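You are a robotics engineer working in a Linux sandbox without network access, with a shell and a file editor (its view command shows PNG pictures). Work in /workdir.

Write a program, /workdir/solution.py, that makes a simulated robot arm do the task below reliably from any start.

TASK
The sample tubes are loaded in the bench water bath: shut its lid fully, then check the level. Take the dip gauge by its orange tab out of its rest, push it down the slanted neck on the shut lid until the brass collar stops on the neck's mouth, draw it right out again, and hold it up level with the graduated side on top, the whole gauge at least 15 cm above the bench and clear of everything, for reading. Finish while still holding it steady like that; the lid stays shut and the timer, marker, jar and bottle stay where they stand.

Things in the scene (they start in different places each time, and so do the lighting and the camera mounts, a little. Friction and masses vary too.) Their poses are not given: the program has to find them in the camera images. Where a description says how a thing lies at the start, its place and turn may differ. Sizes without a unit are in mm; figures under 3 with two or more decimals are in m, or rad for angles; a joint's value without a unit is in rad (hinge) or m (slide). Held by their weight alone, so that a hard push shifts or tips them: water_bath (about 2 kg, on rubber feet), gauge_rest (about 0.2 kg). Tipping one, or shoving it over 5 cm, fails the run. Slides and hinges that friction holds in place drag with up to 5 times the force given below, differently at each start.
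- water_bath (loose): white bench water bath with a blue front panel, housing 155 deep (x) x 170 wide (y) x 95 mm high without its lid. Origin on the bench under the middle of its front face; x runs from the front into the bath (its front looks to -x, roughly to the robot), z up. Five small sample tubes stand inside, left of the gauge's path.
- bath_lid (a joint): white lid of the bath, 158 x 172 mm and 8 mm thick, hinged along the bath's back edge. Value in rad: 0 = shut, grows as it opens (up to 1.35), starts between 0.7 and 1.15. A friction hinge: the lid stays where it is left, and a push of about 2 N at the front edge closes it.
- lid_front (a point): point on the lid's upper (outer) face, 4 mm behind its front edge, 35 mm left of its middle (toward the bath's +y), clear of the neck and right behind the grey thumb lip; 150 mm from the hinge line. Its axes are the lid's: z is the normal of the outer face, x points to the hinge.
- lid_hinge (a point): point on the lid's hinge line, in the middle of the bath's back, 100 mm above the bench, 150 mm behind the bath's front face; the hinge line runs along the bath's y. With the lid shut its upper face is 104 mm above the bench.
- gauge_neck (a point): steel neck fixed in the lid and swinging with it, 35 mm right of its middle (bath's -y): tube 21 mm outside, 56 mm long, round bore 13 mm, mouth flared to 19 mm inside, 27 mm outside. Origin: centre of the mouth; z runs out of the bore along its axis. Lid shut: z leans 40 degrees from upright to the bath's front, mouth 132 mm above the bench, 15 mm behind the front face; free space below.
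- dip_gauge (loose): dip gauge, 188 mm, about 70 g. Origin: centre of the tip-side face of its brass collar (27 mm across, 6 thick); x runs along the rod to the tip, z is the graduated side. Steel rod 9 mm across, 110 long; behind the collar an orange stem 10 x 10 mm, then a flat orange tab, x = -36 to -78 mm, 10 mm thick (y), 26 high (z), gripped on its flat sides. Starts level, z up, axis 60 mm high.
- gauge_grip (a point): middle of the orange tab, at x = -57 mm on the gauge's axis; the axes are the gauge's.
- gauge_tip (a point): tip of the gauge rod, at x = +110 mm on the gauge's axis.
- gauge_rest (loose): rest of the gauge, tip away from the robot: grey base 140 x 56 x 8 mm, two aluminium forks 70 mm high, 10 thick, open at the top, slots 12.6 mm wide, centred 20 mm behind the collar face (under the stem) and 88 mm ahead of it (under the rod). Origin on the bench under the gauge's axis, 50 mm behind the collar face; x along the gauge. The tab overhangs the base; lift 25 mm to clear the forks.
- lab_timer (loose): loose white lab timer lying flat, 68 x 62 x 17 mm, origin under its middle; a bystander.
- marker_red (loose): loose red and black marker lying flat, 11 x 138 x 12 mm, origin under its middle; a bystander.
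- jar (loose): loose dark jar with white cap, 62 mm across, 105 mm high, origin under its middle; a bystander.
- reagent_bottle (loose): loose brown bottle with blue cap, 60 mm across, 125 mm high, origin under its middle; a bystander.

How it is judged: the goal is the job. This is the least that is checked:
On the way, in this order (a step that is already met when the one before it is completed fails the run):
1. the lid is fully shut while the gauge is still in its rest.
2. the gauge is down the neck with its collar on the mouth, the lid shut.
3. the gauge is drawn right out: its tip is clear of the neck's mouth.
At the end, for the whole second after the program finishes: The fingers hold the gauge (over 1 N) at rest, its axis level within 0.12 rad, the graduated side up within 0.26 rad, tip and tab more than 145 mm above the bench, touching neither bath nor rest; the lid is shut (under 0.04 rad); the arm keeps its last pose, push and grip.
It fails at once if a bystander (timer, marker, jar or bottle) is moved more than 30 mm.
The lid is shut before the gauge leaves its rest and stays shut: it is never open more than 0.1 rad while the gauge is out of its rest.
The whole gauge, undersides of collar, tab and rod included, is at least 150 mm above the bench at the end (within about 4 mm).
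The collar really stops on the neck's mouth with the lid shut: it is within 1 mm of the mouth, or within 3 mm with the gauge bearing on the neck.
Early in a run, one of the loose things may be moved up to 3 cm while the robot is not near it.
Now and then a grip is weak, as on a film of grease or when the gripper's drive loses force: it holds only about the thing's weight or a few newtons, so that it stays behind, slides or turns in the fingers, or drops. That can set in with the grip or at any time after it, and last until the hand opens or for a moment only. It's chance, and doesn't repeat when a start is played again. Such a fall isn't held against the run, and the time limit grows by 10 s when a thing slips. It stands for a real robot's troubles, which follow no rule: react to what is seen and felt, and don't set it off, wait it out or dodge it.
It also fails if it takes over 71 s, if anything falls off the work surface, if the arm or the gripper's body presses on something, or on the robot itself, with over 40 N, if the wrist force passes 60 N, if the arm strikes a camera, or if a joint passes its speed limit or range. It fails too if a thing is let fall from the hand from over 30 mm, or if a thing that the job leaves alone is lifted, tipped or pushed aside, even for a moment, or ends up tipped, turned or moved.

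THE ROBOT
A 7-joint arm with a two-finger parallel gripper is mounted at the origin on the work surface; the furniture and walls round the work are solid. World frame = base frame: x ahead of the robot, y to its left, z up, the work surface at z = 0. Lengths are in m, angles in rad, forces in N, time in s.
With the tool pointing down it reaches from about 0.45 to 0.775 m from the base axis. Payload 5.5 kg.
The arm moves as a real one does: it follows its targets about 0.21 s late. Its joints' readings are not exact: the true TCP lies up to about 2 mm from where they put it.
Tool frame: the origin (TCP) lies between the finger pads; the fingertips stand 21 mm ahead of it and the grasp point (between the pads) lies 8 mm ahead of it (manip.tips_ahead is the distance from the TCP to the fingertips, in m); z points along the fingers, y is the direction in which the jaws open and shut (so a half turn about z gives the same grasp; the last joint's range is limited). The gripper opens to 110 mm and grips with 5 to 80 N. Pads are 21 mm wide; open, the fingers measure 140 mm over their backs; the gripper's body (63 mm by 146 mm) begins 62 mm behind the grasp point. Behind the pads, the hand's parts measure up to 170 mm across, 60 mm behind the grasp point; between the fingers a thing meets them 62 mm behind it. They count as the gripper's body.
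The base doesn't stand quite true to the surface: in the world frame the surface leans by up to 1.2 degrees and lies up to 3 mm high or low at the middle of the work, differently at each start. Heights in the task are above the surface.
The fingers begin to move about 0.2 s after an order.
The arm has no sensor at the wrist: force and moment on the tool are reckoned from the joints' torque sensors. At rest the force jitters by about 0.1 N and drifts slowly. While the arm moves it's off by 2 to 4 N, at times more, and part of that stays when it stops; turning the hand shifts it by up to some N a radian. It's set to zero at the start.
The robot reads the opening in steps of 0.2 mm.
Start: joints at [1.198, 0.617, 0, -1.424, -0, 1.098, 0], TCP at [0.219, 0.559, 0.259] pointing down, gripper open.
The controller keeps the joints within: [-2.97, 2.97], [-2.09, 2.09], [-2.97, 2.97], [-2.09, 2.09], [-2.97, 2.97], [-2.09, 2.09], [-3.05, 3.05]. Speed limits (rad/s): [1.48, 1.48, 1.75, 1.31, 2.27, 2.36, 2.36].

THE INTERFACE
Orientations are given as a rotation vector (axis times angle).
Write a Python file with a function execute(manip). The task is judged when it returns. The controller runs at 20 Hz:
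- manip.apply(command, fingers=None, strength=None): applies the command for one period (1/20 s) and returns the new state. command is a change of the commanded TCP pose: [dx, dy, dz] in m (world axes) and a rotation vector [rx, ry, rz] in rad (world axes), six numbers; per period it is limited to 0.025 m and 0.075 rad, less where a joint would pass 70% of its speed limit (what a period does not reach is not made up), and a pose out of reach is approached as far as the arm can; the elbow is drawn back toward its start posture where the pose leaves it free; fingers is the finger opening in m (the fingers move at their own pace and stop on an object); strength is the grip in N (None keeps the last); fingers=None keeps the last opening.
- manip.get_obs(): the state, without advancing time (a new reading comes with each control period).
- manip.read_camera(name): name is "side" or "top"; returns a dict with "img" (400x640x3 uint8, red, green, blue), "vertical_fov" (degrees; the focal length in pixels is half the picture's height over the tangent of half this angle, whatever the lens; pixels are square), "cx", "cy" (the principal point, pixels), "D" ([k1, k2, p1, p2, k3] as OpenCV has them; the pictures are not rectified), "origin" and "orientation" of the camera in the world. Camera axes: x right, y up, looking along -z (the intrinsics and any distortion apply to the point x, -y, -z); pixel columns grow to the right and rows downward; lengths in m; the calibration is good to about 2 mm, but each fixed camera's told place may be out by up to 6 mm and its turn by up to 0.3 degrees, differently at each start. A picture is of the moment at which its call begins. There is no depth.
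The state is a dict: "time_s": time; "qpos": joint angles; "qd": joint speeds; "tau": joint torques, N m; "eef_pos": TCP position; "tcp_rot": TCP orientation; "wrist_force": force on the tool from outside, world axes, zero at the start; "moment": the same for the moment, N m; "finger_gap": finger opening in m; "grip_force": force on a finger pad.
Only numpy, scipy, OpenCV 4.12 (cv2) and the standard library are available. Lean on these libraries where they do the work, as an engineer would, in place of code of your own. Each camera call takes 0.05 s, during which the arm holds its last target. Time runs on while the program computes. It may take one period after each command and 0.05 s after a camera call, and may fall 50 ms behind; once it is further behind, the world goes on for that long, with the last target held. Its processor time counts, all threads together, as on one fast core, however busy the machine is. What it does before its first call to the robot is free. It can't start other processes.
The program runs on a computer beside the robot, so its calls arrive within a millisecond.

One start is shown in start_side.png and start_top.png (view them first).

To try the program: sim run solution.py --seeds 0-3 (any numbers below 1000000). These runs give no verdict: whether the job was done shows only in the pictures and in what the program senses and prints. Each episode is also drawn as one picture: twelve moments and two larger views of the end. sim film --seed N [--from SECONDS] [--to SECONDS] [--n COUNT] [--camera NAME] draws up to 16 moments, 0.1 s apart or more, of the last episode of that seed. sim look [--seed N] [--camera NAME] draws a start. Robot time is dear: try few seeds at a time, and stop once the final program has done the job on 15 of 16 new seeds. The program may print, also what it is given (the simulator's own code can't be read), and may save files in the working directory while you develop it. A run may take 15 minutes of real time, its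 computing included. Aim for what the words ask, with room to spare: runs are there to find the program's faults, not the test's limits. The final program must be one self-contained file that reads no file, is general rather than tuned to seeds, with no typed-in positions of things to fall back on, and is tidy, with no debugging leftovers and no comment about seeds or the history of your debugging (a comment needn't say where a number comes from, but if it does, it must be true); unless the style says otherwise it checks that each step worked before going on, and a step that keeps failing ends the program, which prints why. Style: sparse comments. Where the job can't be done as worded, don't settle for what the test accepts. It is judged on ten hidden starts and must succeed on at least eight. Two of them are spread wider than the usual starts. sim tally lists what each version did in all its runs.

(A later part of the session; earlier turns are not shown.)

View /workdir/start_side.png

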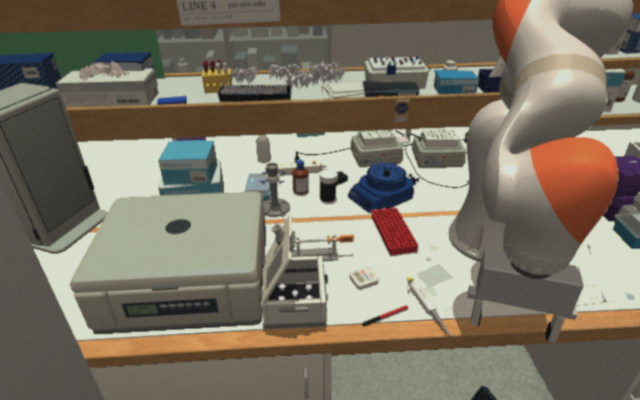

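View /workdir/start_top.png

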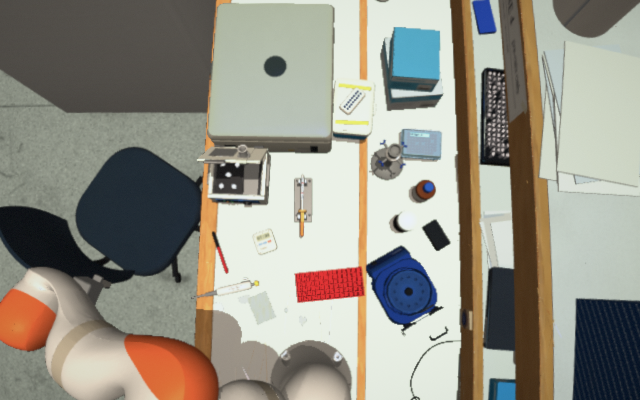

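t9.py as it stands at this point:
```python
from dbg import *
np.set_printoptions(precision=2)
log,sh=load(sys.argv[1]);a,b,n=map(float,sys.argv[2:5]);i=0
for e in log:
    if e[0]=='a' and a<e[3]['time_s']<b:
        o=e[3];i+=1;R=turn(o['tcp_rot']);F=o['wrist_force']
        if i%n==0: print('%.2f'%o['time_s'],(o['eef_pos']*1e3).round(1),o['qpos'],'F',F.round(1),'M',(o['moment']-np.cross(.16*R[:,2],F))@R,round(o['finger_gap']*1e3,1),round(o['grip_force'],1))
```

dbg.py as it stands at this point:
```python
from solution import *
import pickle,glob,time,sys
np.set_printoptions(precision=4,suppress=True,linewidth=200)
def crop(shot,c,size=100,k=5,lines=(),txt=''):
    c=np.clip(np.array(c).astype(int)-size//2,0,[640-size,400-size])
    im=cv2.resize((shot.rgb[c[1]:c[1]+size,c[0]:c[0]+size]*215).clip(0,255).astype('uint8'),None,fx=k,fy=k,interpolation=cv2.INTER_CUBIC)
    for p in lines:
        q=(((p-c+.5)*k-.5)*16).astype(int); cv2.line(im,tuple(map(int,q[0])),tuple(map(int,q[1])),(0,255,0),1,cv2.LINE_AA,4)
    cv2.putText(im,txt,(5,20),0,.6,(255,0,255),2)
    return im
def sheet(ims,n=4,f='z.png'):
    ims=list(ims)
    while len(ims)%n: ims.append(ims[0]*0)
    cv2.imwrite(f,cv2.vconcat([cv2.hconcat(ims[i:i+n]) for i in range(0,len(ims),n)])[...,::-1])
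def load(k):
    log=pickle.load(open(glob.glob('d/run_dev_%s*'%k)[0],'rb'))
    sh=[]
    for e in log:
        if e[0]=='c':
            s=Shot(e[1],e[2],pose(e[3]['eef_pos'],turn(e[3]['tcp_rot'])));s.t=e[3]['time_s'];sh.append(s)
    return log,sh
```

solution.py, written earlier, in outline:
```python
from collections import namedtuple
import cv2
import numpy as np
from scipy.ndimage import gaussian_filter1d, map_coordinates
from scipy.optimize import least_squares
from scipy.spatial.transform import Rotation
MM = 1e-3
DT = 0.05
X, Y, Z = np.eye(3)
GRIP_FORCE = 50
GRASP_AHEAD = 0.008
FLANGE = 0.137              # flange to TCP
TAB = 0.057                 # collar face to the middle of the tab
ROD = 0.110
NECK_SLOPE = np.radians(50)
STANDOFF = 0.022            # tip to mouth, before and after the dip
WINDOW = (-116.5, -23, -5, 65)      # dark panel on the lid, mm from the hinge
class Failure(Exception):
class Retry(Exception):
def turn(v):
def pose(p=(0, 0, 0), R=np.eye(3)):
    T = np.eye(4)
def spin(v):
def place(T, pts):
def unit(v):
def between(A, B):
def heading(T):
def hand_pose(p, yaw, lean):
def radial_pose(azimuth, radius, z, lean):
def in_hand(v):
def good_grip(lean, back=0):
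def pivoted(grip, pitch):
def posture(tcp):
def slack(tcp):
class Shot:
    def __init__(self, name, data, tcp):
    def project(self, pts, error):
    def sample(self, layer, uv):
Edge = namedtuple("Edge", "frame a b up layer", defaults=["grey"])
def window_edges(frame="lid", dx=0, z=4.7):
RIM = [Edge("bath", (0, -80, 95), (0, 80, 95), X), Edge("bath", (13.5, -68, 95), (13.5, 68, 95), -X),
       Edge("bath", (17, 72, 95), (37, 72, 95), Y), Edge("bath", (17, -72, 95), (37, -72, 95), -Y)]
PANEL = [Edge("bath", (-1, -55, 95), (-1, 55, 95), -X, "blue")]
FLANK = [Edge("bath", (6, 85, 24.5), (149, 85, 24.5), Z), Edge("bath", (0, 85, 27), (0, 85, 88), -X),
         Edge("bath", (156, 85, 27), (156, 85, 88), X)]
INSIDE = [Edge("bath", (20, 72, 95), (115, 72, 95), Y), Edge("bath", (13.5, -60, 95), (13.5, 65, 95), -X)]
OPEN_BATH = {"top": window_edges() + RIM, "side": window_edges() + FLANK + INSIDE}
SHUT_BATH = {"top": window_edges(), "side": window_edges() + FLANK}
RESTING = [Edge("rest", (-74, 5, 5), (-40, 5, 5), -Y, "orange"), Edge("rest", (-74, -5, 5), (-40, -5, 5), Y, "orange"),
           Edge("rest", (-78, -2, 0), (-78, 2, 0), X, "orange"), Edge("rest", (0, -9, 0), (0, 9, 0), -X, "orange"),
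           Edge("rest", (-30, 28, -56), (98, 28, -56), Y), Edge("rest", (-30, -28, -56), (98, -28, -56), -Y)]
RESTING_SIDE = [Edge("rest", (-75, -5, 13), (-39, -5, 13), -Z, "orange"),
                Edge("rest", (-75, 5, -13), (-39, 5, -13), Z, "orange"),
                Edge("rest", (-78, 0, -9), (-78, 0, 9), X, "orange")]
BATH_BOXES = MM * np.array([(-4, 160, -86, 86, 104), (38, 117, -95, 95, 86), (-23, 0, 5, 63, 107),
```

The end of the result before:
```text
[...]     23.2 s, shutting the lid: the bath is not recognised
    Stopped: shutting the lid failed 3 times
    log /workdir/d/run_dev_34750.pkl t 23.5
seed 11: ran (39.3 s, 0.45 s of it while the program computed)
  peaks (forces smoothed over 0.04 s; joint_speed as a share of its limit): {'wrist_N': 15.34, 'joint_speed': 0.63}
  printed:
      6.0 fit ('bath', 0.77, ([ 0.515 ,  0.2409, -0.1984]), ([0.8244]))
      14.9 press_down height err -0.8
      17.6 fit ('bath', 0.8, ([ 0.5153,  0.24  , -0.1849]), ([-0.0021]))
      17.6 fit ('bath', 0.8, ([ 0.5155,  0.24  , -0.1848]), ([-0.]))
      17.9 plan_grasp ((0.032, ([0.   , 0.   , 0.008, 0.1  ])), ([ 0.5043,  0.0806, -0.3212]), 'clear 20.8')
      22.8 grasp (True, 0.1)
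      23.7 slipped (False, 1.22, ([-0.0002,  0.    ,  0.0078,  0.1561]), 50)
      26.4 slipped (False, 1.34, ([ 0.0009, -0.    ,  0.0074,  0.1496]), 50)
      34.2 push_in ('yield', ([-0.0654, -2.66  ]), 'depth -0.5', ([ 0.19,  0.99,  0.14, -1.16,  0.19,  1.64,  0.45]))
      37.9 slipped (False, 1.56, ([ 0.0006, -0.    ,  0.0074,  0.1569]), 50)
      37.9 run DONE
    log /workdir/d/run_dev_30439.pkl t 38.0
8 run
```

```bash
cd /workdir; python3 t9.py 32383 26.4 30 2; python3 t9.py 30439 22.3 24 2; cat > t11.py <<'E'
from dbg import *
w=World();ims=[]
log,sh=load('34750')
for s in sh:
    if 11<s.t<23.1: ims.append(crop(s,w.pixels(s,'bench',np.array([[.5,-.14,.1]]))[0],120,4,txt='%.1f'%s.t))
log,sh=load('32383')
for s in sh:
    if 26<s.t<33: ims.append(crop(s,w.pixels(s,'hand',np.array([[-.08,0,0]]))[0],120,4,txt='%.1f'%s.t))
sheet(ims)
E
python3 t11.py
```

View /workdir/z.png

```text
26.55 [336.7 234.2 283.3] [ 0.28  0.62  0.18 -1.58  0.25  1.65  0.45] F [2.5 4.8 1.2] M [ 0.92 -1.19 -0.38] 9.8 50.0
26.65 [337.  234.2 282.9] [ 0.28  0.62  0.18 -1.58  0.25  1.65  0.45] F [2.1 4.5 1.2] M [ 0.85 -1.2  -0.34] 9.8 50.0
26.75 [338.1 234.2 281.7] [ 0.28  0.63  0.18 -1.57  0.25  1.65  0.45] F [0.9 5.3 0.9] M [ 0.9  -1.24 -0.37] 9.8 50.0
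26.85 [339.8 234.  279.7] [ 0.28  0.63  0.17 -1.57  0.25  1.64  0.45] F [0.7 5.5 1.3] M [ 0.92 -1.31 -0.34] 10.1 5.7
26.95 [341.8 233.9 277.3] [ 0.28  0.64  0.17 -1.57  0.25  1.64  0.45] F [1.3 3.7 1.6] M [ 0.7  -1.34 -0.23] 9.8 50.0
27.05 [343.6 233.8 275.2] [ 0.28  0.64  0.17 -1.56  0.25  1.64  0.45] F [-0.   4.1  1.5] M [ 0.71 -1.43 -0.2 ] 9.8 50.0
27.15 [344.7 233.7 273.9] [ 0.28  0.64  0.17 -1.56  0.25  1.64  0.45] F [0.4 4.6 1.6] M [ 0.79 -1.4  -0.24] 9.8 50.0
27.25 [345.2 233.7 273.4] [ 0.28  0.65  0.17 -1.56  0.24  1.64  0.45] F [0.5 5.  1.4] M [ 0.87 -1.35 -0.3 ] 9.8 50.0
27.35 [345.6 233.7 273. ] [ 0.28  0.65  0.17 -1.56  0.24  1.64  0.45] F [0.9 5.3 1.5] M [ 0.93 -1.34 -0.32] 9.8 50.0
27.45 [346.1 233.6 272.4] [ 0.28  0.65  0.17 -1.56  0.24  1.63  0.44] F [0.4 4.7 0.8] M [ 0.79 -1.26 -0.29] 9.8 50.0
27.55 [346.6 233.6 271.7] [ 0.28  0.65  0.17 -1.56  0.24  1.63  0.44] F [1.2 5.  1.7] M [ 0.91 -1.35 -0.32] 9.8 50.0
27.65 [347.2 233.6 271. ] [ 0.28  0.65  0.17 -1.56  0.24  1.63  0.44] F [1.1 4.7 1.6] M [ 0.85 -1.34 -0.29] 9.8 50.0
27.75 [347.8 233.5 270.3] [ 0.29  0.65  0.17 -1.56  0.24  1.63  0.44] F [0.6 4.6 1.6] M [ 0.81 -1.37 -0.26] 9.8 50.0
27.85 [348.5 233.5 269.5] [ 0.29  0.66  0.17 -1.55  0.24  1.63  0.44] F [0.8 4.7 1.6] M [ 0.84 -1.35 -0.28] 9.8 50.0
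27.95 [349.1 233.4 268.8] [ 0.29  0.66  0.16 -1.55  0.24  1.63  0.44] F [0.5 4.9 1.9] M [ 0.86 -1.43 -0.27] 9.8 50.0
28.05 [349.7 233.4 268. ] [ 0.29  0.66  0.16 -1.55  0.24  1.63  0.44] F [0.7 5.  1.6] M [ 0.87 -1.36 -0.29] 9.8 50.0
28.15 [350.4 233.3 267.3] [ 0.29  0.66  0.16 -1.55  0.24  1.63  0.44] F [-0.1  4.6  1.4] M [ 0.77 -1.38 -0.25] 9.8 50.0
28.25 [351.  233.3 266.5] [ 0.29  0.66  0.16 -1.55  0.24  1.63  0.44] F [0.1 4.7 1.7] M [ 0.81 -1.42 -0.25] 9.8 50.0
28.35 [351.6 233.3 265.8] [ 0.29  0.67  0.16 -1.55  0.24  1.63  0.44] F [-0.2  4.6  2. ] M [ 0.78 -1.49 -0.21] 9.8 50.0
28.45 [352.2 233.2 265. ] [ 0.29  0.67  0.16 -1.54  0.24  1.63  0.44] F [-0.   4.   1.8] M [ 0.69 -1.43 -0.18] 9.8 50.0
28.55 [352.9 233.2 264.3] [ 0.29  0.67  0.16 -1.54  0.24  1.63  0.44] F [-0.2  4.6  1.1] M [ 0.77 -1.3  -0.25] 9.8 50.0
28.65 [353.5 233.1 263.5] [ 0.29  0.67  0.16 -1.54  0.24  1.63  0.44] F [-0.3  4.9  2.3] M [ 0.86 -1.49 -0.23] 9.8 50.0
28.75 [354.1 233.1 262.8] [ 0.29  0.67  0.16 -1.54  0.24  1.63  0.44] F [-0.4  4.9  1. ] M [ 0.8  -1.28 -0.28] 9.8 50.0
28.85 [354.7 233.  262. ] [ 0.29  0.68  0.16 -1.54  0.24  1.63  0.43] F [-1.1  4.4  1.5] M [ 0.73 -1.38 -0.19] 9.8 50.0
28.95 [355.3 233.  261.3] [ 0.29  0.68  0.16 -1.54  0.24  1.63  0.43] F [-0.7  4.4  1.3] M [ 0.73 -1.3  -0.22] 9.8 50.0
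29.05 [356.  232.9 260.5] [ 0.28  0.68  0.16 -1.54  0.24  1.63  0.43] F [-0.2  4.2  0.9] M [ 0.72 -1.19 -0.24] 9.8 50.0
29.15 [356.6 232.9 259.7] [ 0.28  0.68  0.16 -1.53  0.24  1.63  0.43] F [-0.8  3.9  1.2] M [ 0.66 -1.24 -0.2 ] 9.8 50.0
29.25 [357.4 232.9 258.7] [ 0.28  0.69  0.16 -1.53  0.24  1.63  0.43] F [-1.3  3.8  0.7] M [ 0.62 -1.17 -0.19] 9.8 50.0
29.35 [358.4 232.8 257.6] [ 0.28  0.69  0.16 -1.53  0.24  1.63  0.43] F [-0.6  4.8 -0. ] M [ 0.79 -0.97 -0.31] 9.8 50.0
29.45 [359.6 232.7 256.1] [ 0.28  0.69  0.16 -1.53  0.24  1.63  0.43] F [-1.4  4.4  0.1] M [ 0.71 -0.98 -0.26] 9.8 50.0
29.55 [361.  232.6 254.3] [ 0.28  0.7   0.16 -1.52  0.24  1.62  0.43] F [-2.1  3.8  0.9] M [ 0.64 -1.13 -0.16] 9.8 50.0
29.65 [362.6 232.5 252.1] [ 0.28  0.7   0.16 -1.52  0.23  1.62  0.43] F [-0.9  2.8  1.2] M [ 0.54 -1.05 -0.14] 9.8 50.0
29.75 [363.9 232.4 250.2] [ 0.28  0.71  0.15 -1.51  0.23  1.63  0.43] F [-17.5   6.2  30.3] M [ 0.92 -0.57 -0.25] 9.8 50.0
29.85 [364.  232.4 250.1] [ 0.28  0.71  0.15 -1.51  0.23  1.63  0.43] F [-12.9   5.1  24. ] M [ 0.78 -1.06 -0.18] 9.8 50.0
29.95 [363.7 232.4 250.5] [ 0.28  0.71  0.15 -1.51  0.23  1.63  0.43] F [-5.1  5.1 10.6] M [ 0.78 -1.31 -0.26] 9.8 50.0
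22.40 [449.   99.8  66.4] [ 0.36  0.68 -0.13 -2.01  0.03  0.37  0.56] F [-0.4  0.9  0.9] M [0.12 0.1  0.05] 32.1 0.0
22.50 [449.   99.8  66.4] [ 0.36  0.68 -0.13 -2.01  0.03  0.37  0.56] F [-0.2  1.   0.9] M [0.15 0.13 0.06] 32.1 0.0
22.60 [449.1  99.8  66.4] [ 0.36  0.68 -0.13 -2.01  0.03  0.37  0.56] F [0.9 1.4 0.5] M [0.52 0.15 0.3 ] 9.8 50.4
22.70 [449.   99.8  66.3] [ 0.36  0.68 -0.13 -2.01  0.03  0.37  0.56] F [-0.3  1.   0.9] M [0.14 0.13 0.05] 9.8 50.0
22.80 [449.   99.8  66.3] [ 0.36  0.68 -0.13 -2.01  0.03  0.37  0.56] F [-0.3  1.   0.9] M [0.13 0.14 0.05] 9.8 50.0
22.90 [449.   99.8  67. ] [ 0.36  0.68 -0.13 -2.01  0.03  0.37  0.56] F [-0.2 -0.3 -0.8] M [-0.07  0.23 -0.01] 9.8 50.0
23.00 [448.9  99.8  70.6] [ 0.36  0.67 -0.13 -2.01  0.03  0.38  0.56] F [-1.9  0.4 -0.9] M [-0.04 -0.08  0.02] 9.8 50.0
23.10 [449.   99.8  78.1] [ 0.37  0.65 -0.13 -2.02  0.03  0.39  0.56] F [ 0.2  0.5 -1.9] M [0.07 0.16 0.04] 9.8 50.0
23.20 [449.1  99.8  87.2] [ 0.37  0.63 -0.13 -2.02  0.03  0.41  0.56] F [-1.7  0.   0.4] M [-0.1  -0.04 -0.  ] 9.8 50.0
23.30 [449.2  99.8  94.6] [ 0.37  0.62 -0.14 -2.02  0.02  0.43  0.56] F [-1.5  1.1 -0.6] M [ 0.07 -0.16  0.06] 9.8 50.0
23.40 [449.2  99.8  98.5] [ 0.37  0.61 -0.14 -2.02  0.02  0.44  0.56] F [-1.4  2.7 -1.4] M [ 0.35 -0.28  0.15] 9.8 50.0
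23.50 [449.1  99.8 100.2] [ 0.37  0.6  -0.14 -2.02  0.02  0.44  0.56] F [-1.6  1.8 -0.7] M [ 0.2  -0.17  0.1 ] 9.8 50.0
23.60 [449.1  99.8 100.9] [ 0.37  0.6  -0.14 -2.02  0.02  0.44  0.56] F [-1.4  1.6 -0.9] M [ 0.17 -0.15  0.09] 9.8 50.0
23.70 [449.   99.8 101.2] [ 0.37  0.6  -0.14 -2.02  0.02  0.44  0.56] F [-1.4  2.1 -0.8] M [ 0.26 -0.16  0.12] 9.8 50.0
23.90 [449.   99.8 101.5] [ 0.37  0.6  -0.14 -2.02  0.02  0.44  0.56] F [-1.4  1.6 -2.1] M [ 0.17 -0.17  0.08] 9.8 50.0
```

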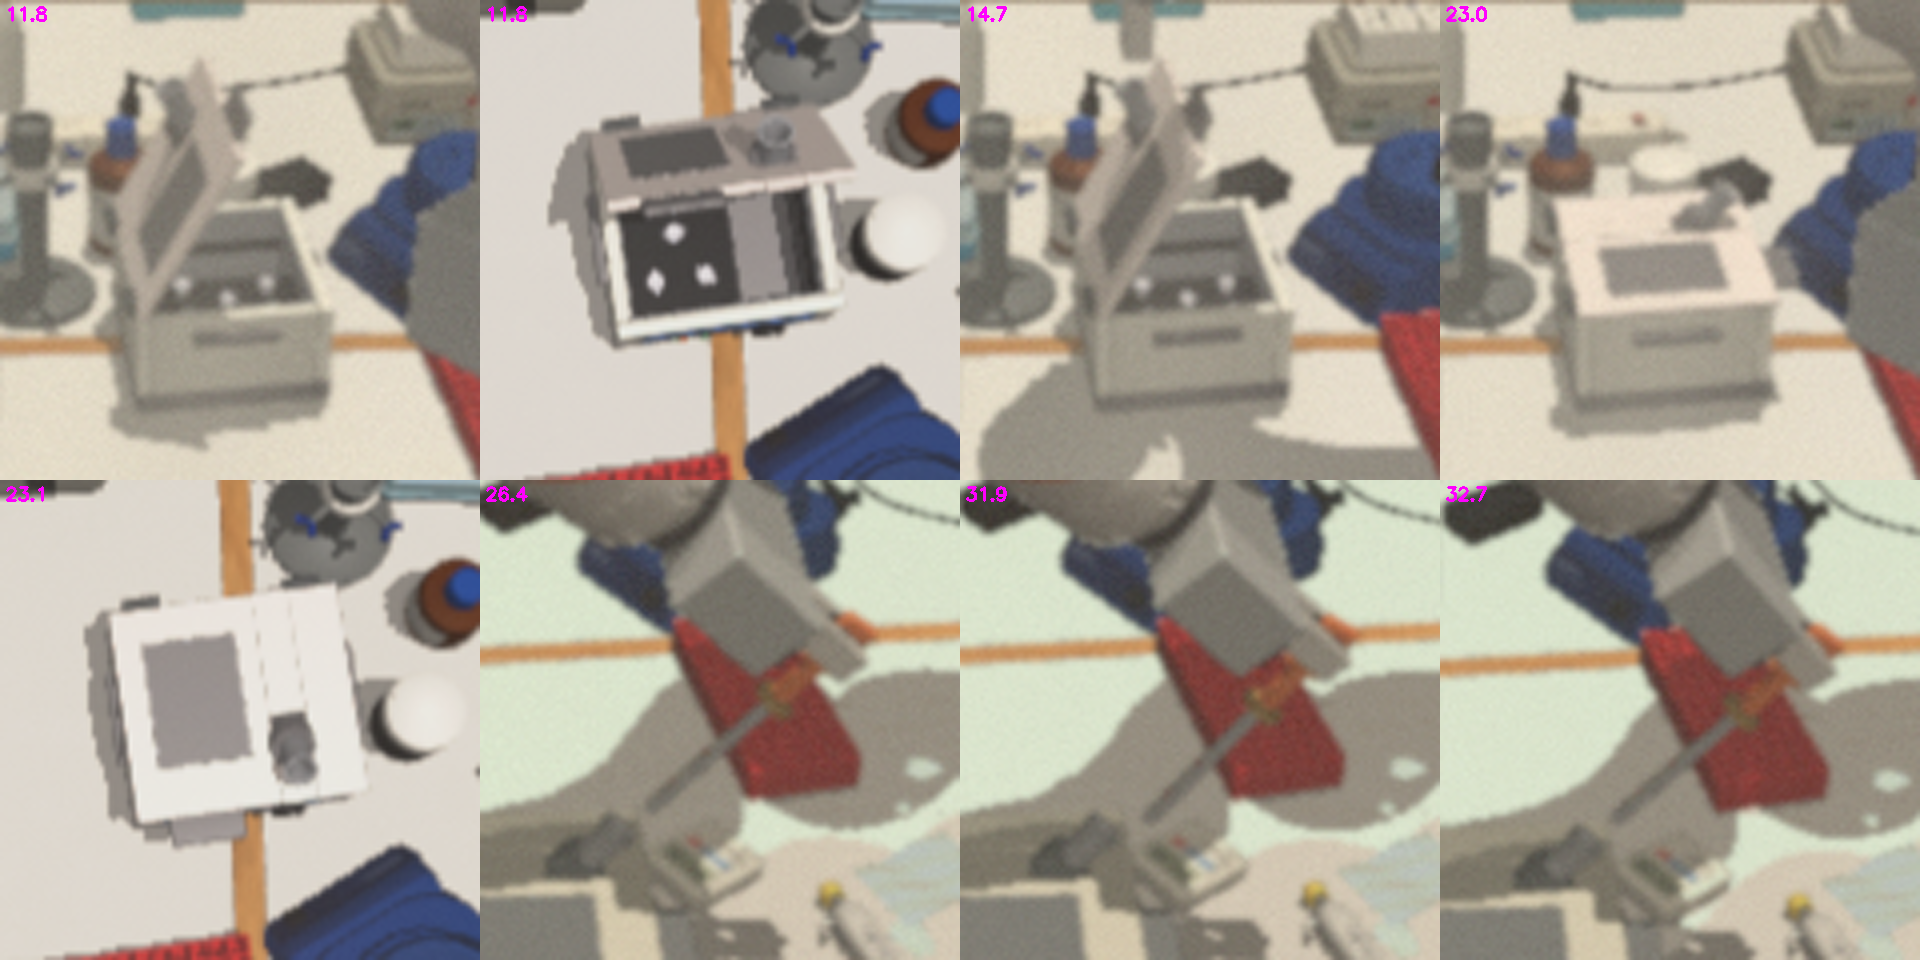

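```bash
cd /workdir; cat > t12.py <<'E'
from dbg import *
w=World();ims=[]
log,sh=load('34750')
for s in sh[:2]: print(w.fit([(s,hand_edges(w,s))],(5,3,1.5),.5),w['top'])
P=[(a,b) for a,b in zip(sh,sh[1:]) if a.name=='side' and b.name=='top' and b.t-a.t<.1]
yaws=np.arange(-.72,.73,.04)
for (S,T),shut in zip(P[:3],(0,0,1)):
    print(S.t,w.scan(T,RIM+PANEL,yaws),w.scan(T,window_edges('bath',150,104)+PANEL,yaws),w.scan(T,window_edges('bath',150,104),yaws))
    w.reset('bath',w.scan(T,window_edges('bath',150,104)+PANEL if shut else RIM+PANEL,yaws)[1]);w.reset('lid',0 if shut else 1.1);M=SHUT_BATH if shut else OPEN_BATH
    print(w.fit([(s,M[s.name]) for s in(S,T)],(5,3,1.5)),w['bath'],w['side'],w['bench'])
    for s in(S,T): ims.append(crop(s,w.pixels(s,'bench',np.array([[.5,-.14,.1]]))[0],120,4,[w.pixels(s,e.frame,np.array([e.a,e.b])*MM) for e in M[s.name]]))
sheet(ims[::2]+ims[1::2],3)
E
python3 t12.py
```

View /workdir/z.png

```text
0.5555555555555556 [-0.0012 -0.0002 -0.0005 -0.      0.0011 -0.0005]
0.7777777777777778 [-0.001  -0.0001 -0.0008  0.0001  0.001  -0.0014]
6.0 (np.float32(0.82100695), array([ 0.441, -0.144,  0.12 ])) (np.float32(0.5660441), array([ 0.411, -0.138,  0.   ])) (np.float32(0.7097749), array([ 0.411, -0.138,  0.   ]))
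0.9047619047619048 [ 0.4376 -0.1432  0.1063] [ 0.002  -0.0045  0.0041 -0.0056 -0.0013  0.0016] [-0.001   0.0021  0.0049]
11.7917 (np.float32(0.8143956), array([ 0.441, -0.144,  0.12 ])) (np.float32(0.5653926), array([ 0.411, -0.135,  0.   ])) (np.float32(0.7073127), array([ 0.411, -0.135,  0.   ]))
0.7058823529411764 [ 0.4406 -0.1651  0.0958] [ 0.0017 -0.0052  0.0039 -0.006  -0.0015  0.0002] [-0.0007  0.0048  0.0067]
23.0333 (np.float32(0.4568719), array([ 0.432, -0.12 ,  0.12 ])) (np.float32(0.69936955), array([ 0.438, -0.144,  0.12 ])) (np.float32(0.88666624), array([ 0.438, -0.144,  0.12 ]))
0.3125 [ 0.4348 -0.137   0.0355] [ 0.0015 -0.005   0.0038 -0.0055 -0.0004  0.0009] [-0.0006  0.0053  0.0016]
```

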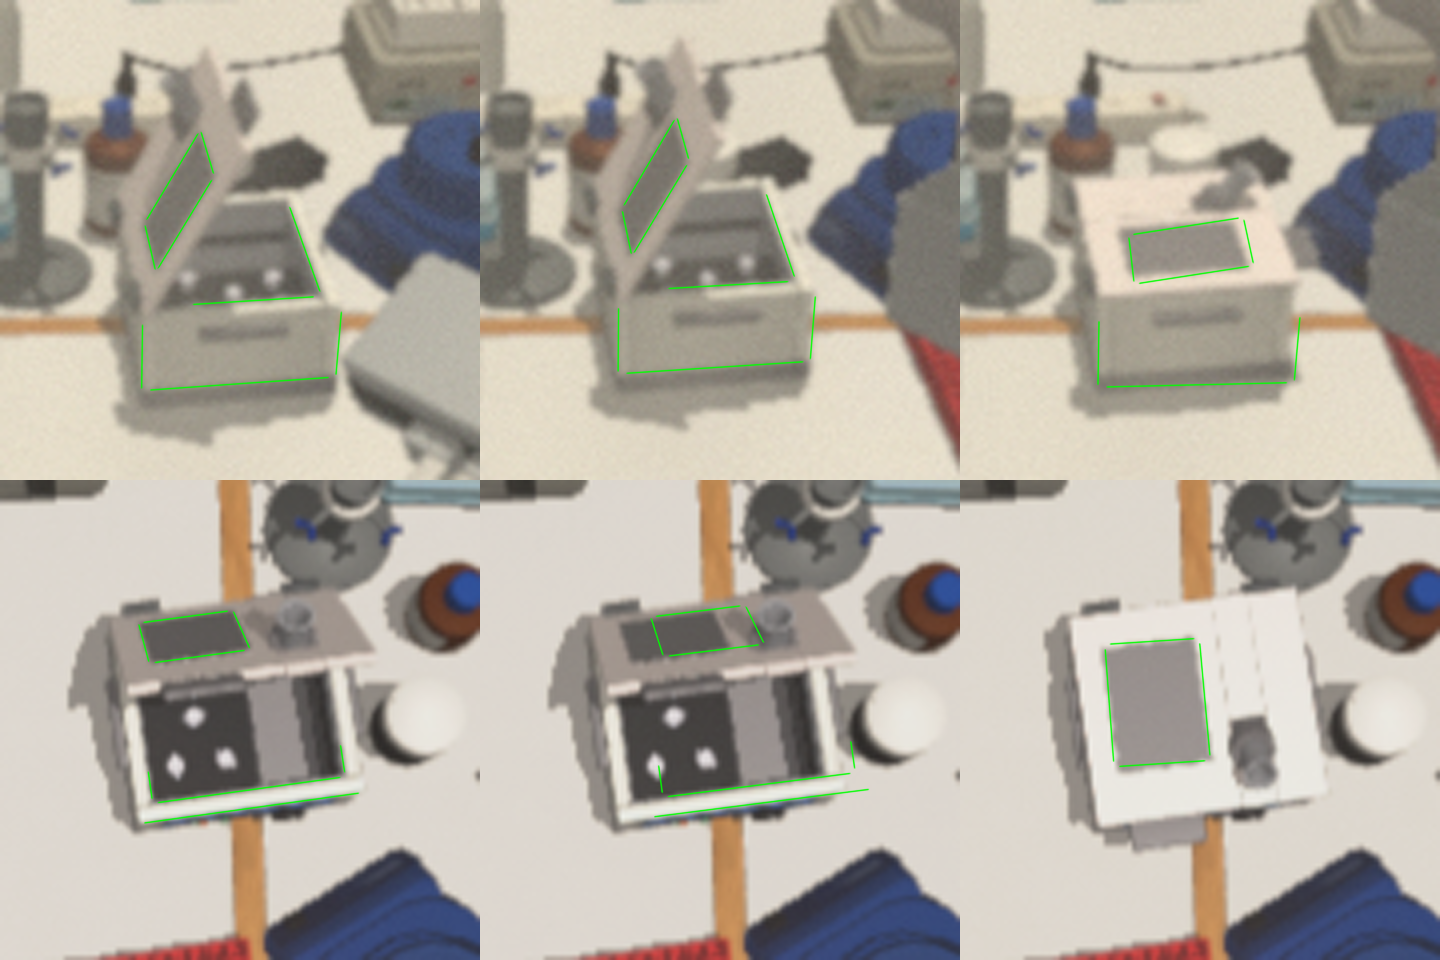

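```bash
cd /workdir; cat > t13.py <<'E'
from dbg import *
log,sh=load('34750')
print([(s.name,round(s.t,1),s.origin) for s in sh])
S=[s for s in sh if s.name=='side'];T=[s for s in sh if s.name=='top']
ims=[crop(s,(320,210),160,3,txt='%.1f'%s.t) for s in (S[0],S[1],S[2],S[4])]+[crop(s,(365,210),160,3,txt='%.1f'%s.t) for s in (T[1],T[2],T[3],T[4])]
for im in ims: im[::48,::2]=(255,0,255);im[::2,::48]=(255,0,255)
sheet(ims)
E
python3 t13.py
```

View /workdir/z.png

```text
[('top', 3.3, array([ 0.3475, -0.0334,  1.4849])), ('top', 6.0, array([ 0.3475, -0.0334,  1.4849])), ('side', 6.0, array([0.612 , 1.0854, 0.8947])), ('top', 6.0, array([ 0.3475, -0.0334,  1.4849])), ('side', 9.0, array([0.612 , 1.0854, 0.8947])), ('side', 11.8, array([0.612 , 1.0854, 0.8947])), ('top', 11.8, array([ 0.3475, -0.0334,  1.4849])), ('side', 14.7, array([0.612 , 1.0854, 0.8947])), ('side', 23.0, array([0.612 , 1.0854, 0.8947])), ('top', 23.1, array([ 0.3475, -0.0334,  1.4849])), ('side', 23.1, array([0.612 , 1.0854, 0.8947])), ('top', 23.2, array([ 0.3475, -0.0334,  1.4849])), ('side', 23.4, array([0.612 , 1.0854, 0.8947])), ('top', 23.4, array([ 0.3475, -0.0334,  1.4849]))]
```

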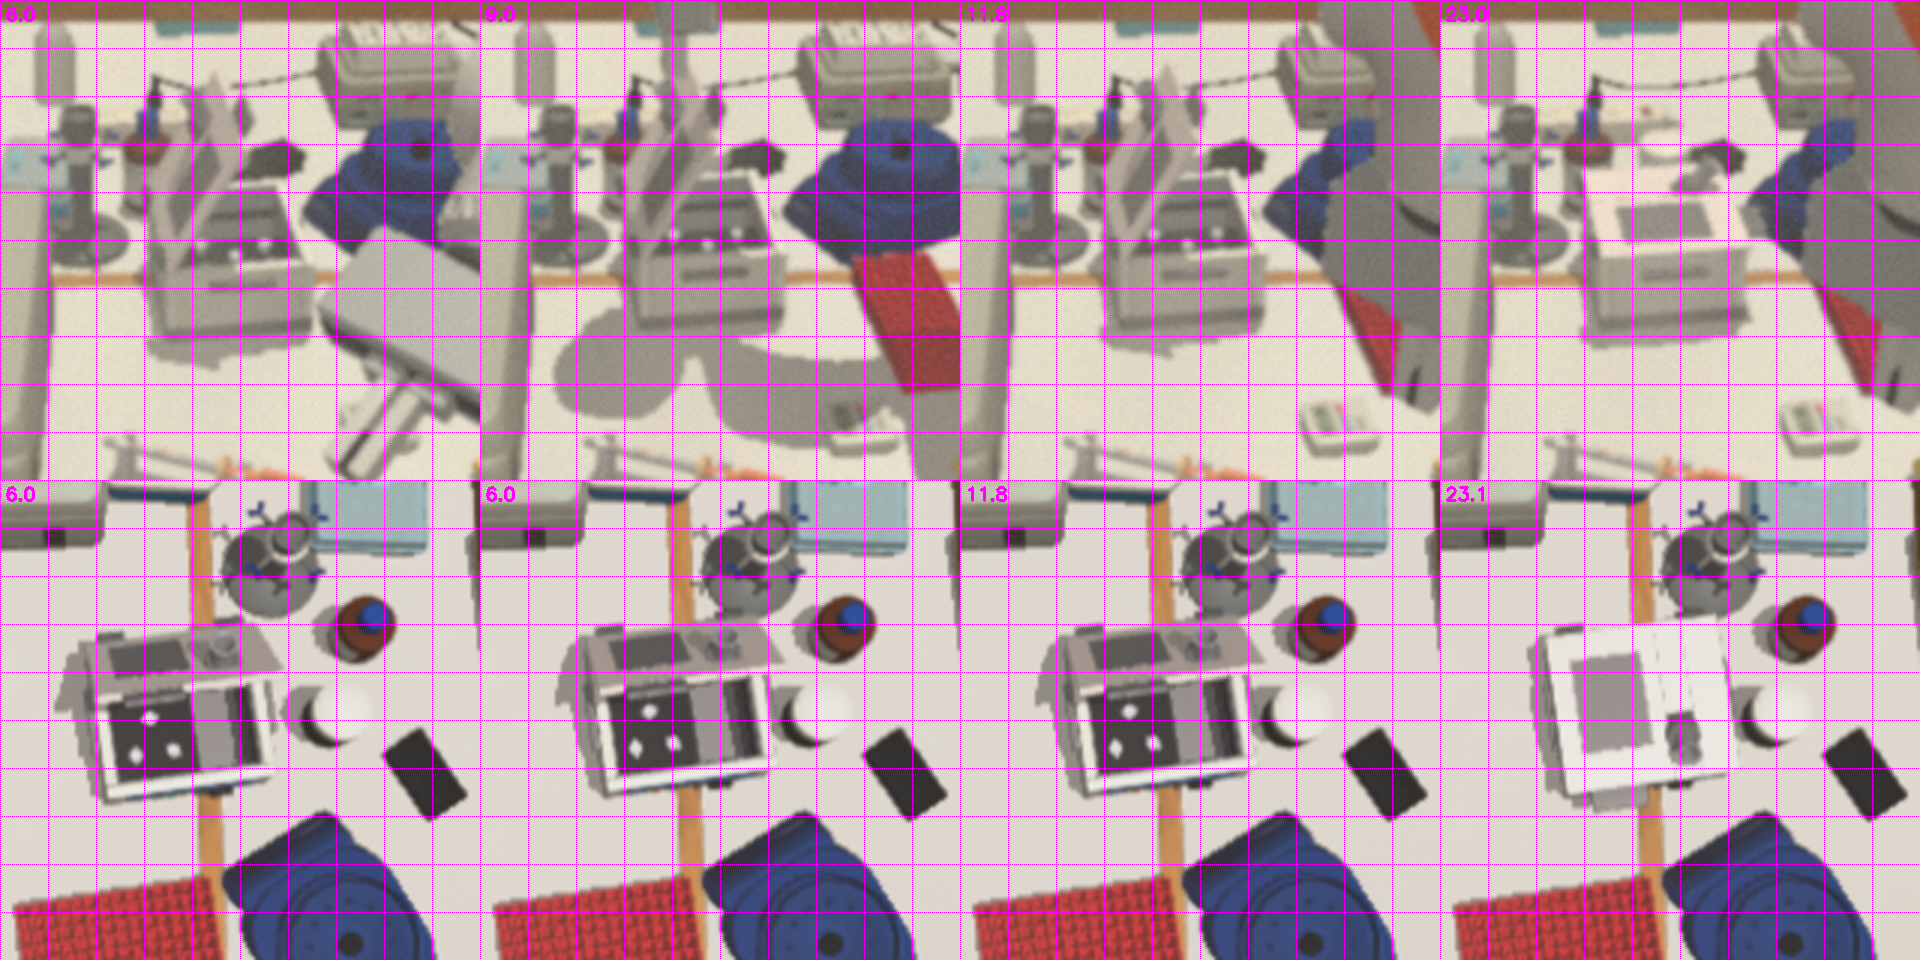

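```bash
cd /workdir; cat > t14.py <<'E'
from dbg import *
import solution as S
class Rep:
    tips_ahead=.021
    def __init__(s,log): s.log=log;s.i=0;s.first=True
    def get_obs(s):
        if s.first: s.first=False; return s.log[0][3]
        return s.log[s.i][3]
    def apply(s,*a,**k):
        while s.log[s.i][0]!='a': s.i+=1
        s.i+=1;return s.log[s.i-1][3]
    def read_camera(s,n):
        assert s.log[s.i][0]=='c' and s.log[s.i][1]==n
        s.i+=1;return s.log[s.i-1][2]
res={};ims=[];fit=World.fit
def f(w,views,reaches,sigma=.35):
    sh,E=views[0]
    if E[0].frame=='held':
        x=w.x.copy();w.x[w.at['held']][0]=0
        for i,e in enumerate(E):
            for r in w.measure(sh,e,2)[0]:
                r=np.array(r);u=w.pixels(sh,'held',np.array([r[:3],r[:3]+MM*e.up]));res.setdefault(('held',i,round(sh.tcp[2,3],1)>.15),[]).append((r[3:5]-u[0])@r[5:]/((u[1]-u[0])@r[5:]))
        w.x=x
    q=fit(w,views,reaches,sigma)
    if E is RESTING_SIDE:
        for i,e in enumerate(E):
            for r in w.measure(sh,e,2)[0]:
                r=np.array(r);u=w.pixels(sh,'rest',np.array([r[:3],r[:3]+MM*e.up]));res.setdefault(('rest',i),[]).append((r[3:5]-u[0])@r[5:]/((u[1]-u[0])@r[5:]))
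        ims.append(crop(sh,w.pixels(sh,'rest',np.array([[-.03,0,0]]))[0],60,8,[w.pixels(sh,e.frame,np.array([e.a,e.b])*MM) for e in E]))
    return q
World.fit=f
for k in('35733','31528','34361','32588','32383','33217','30439'):
    try: execute(Rep(load(k)[0]))
    except Exception as e: print(k,repr(e))
for k in sorted(res): print(k,len(res[k]),'%.2f %.2f'%(np.median(res[k]),np.std(res[k])))
sheet(ims)
E
python3 t14.py
```

View /workdir/z.png

```text
8.9 s, shutting the lid: the bath was moved
31.4 s, dipping and showing the gauge: the rod stuck before the collar reached the mouth
('held', 0, np.False_) 7 0.80 1.28
('held', 0, np.True_) 15 1.33 1.49
('held', 1, np.False_) 22 0.81 1.92
('held', 1, np.True_) 60 0.43 1.85
('held', 2, np.False_) 7 -0.16 1.27
('held', 2, np.True_) 13 -0.55 1.79
('held', 3, np.False_) 6 3.79 1.62
('held', 3, np.True_) 11 2.54 1.29
('held', 4, np.False_) 22 -1.94 2.16
('held', 4, np.True_) 60 -0.02 1.81
('held', 5, np.False_) 6 -2.08 2.23
('held', 5, np.True_) 14 -1.29 1.49
('held', 6, np.False_) 6 1.80 2.00
('held', 6, np.True_) 12 2.72 1.46
('rest', 0) 7 3.67 0.60
('rest', 1) 7 4.71 1.50
('rest', 2) 7 0.26 0.56
```

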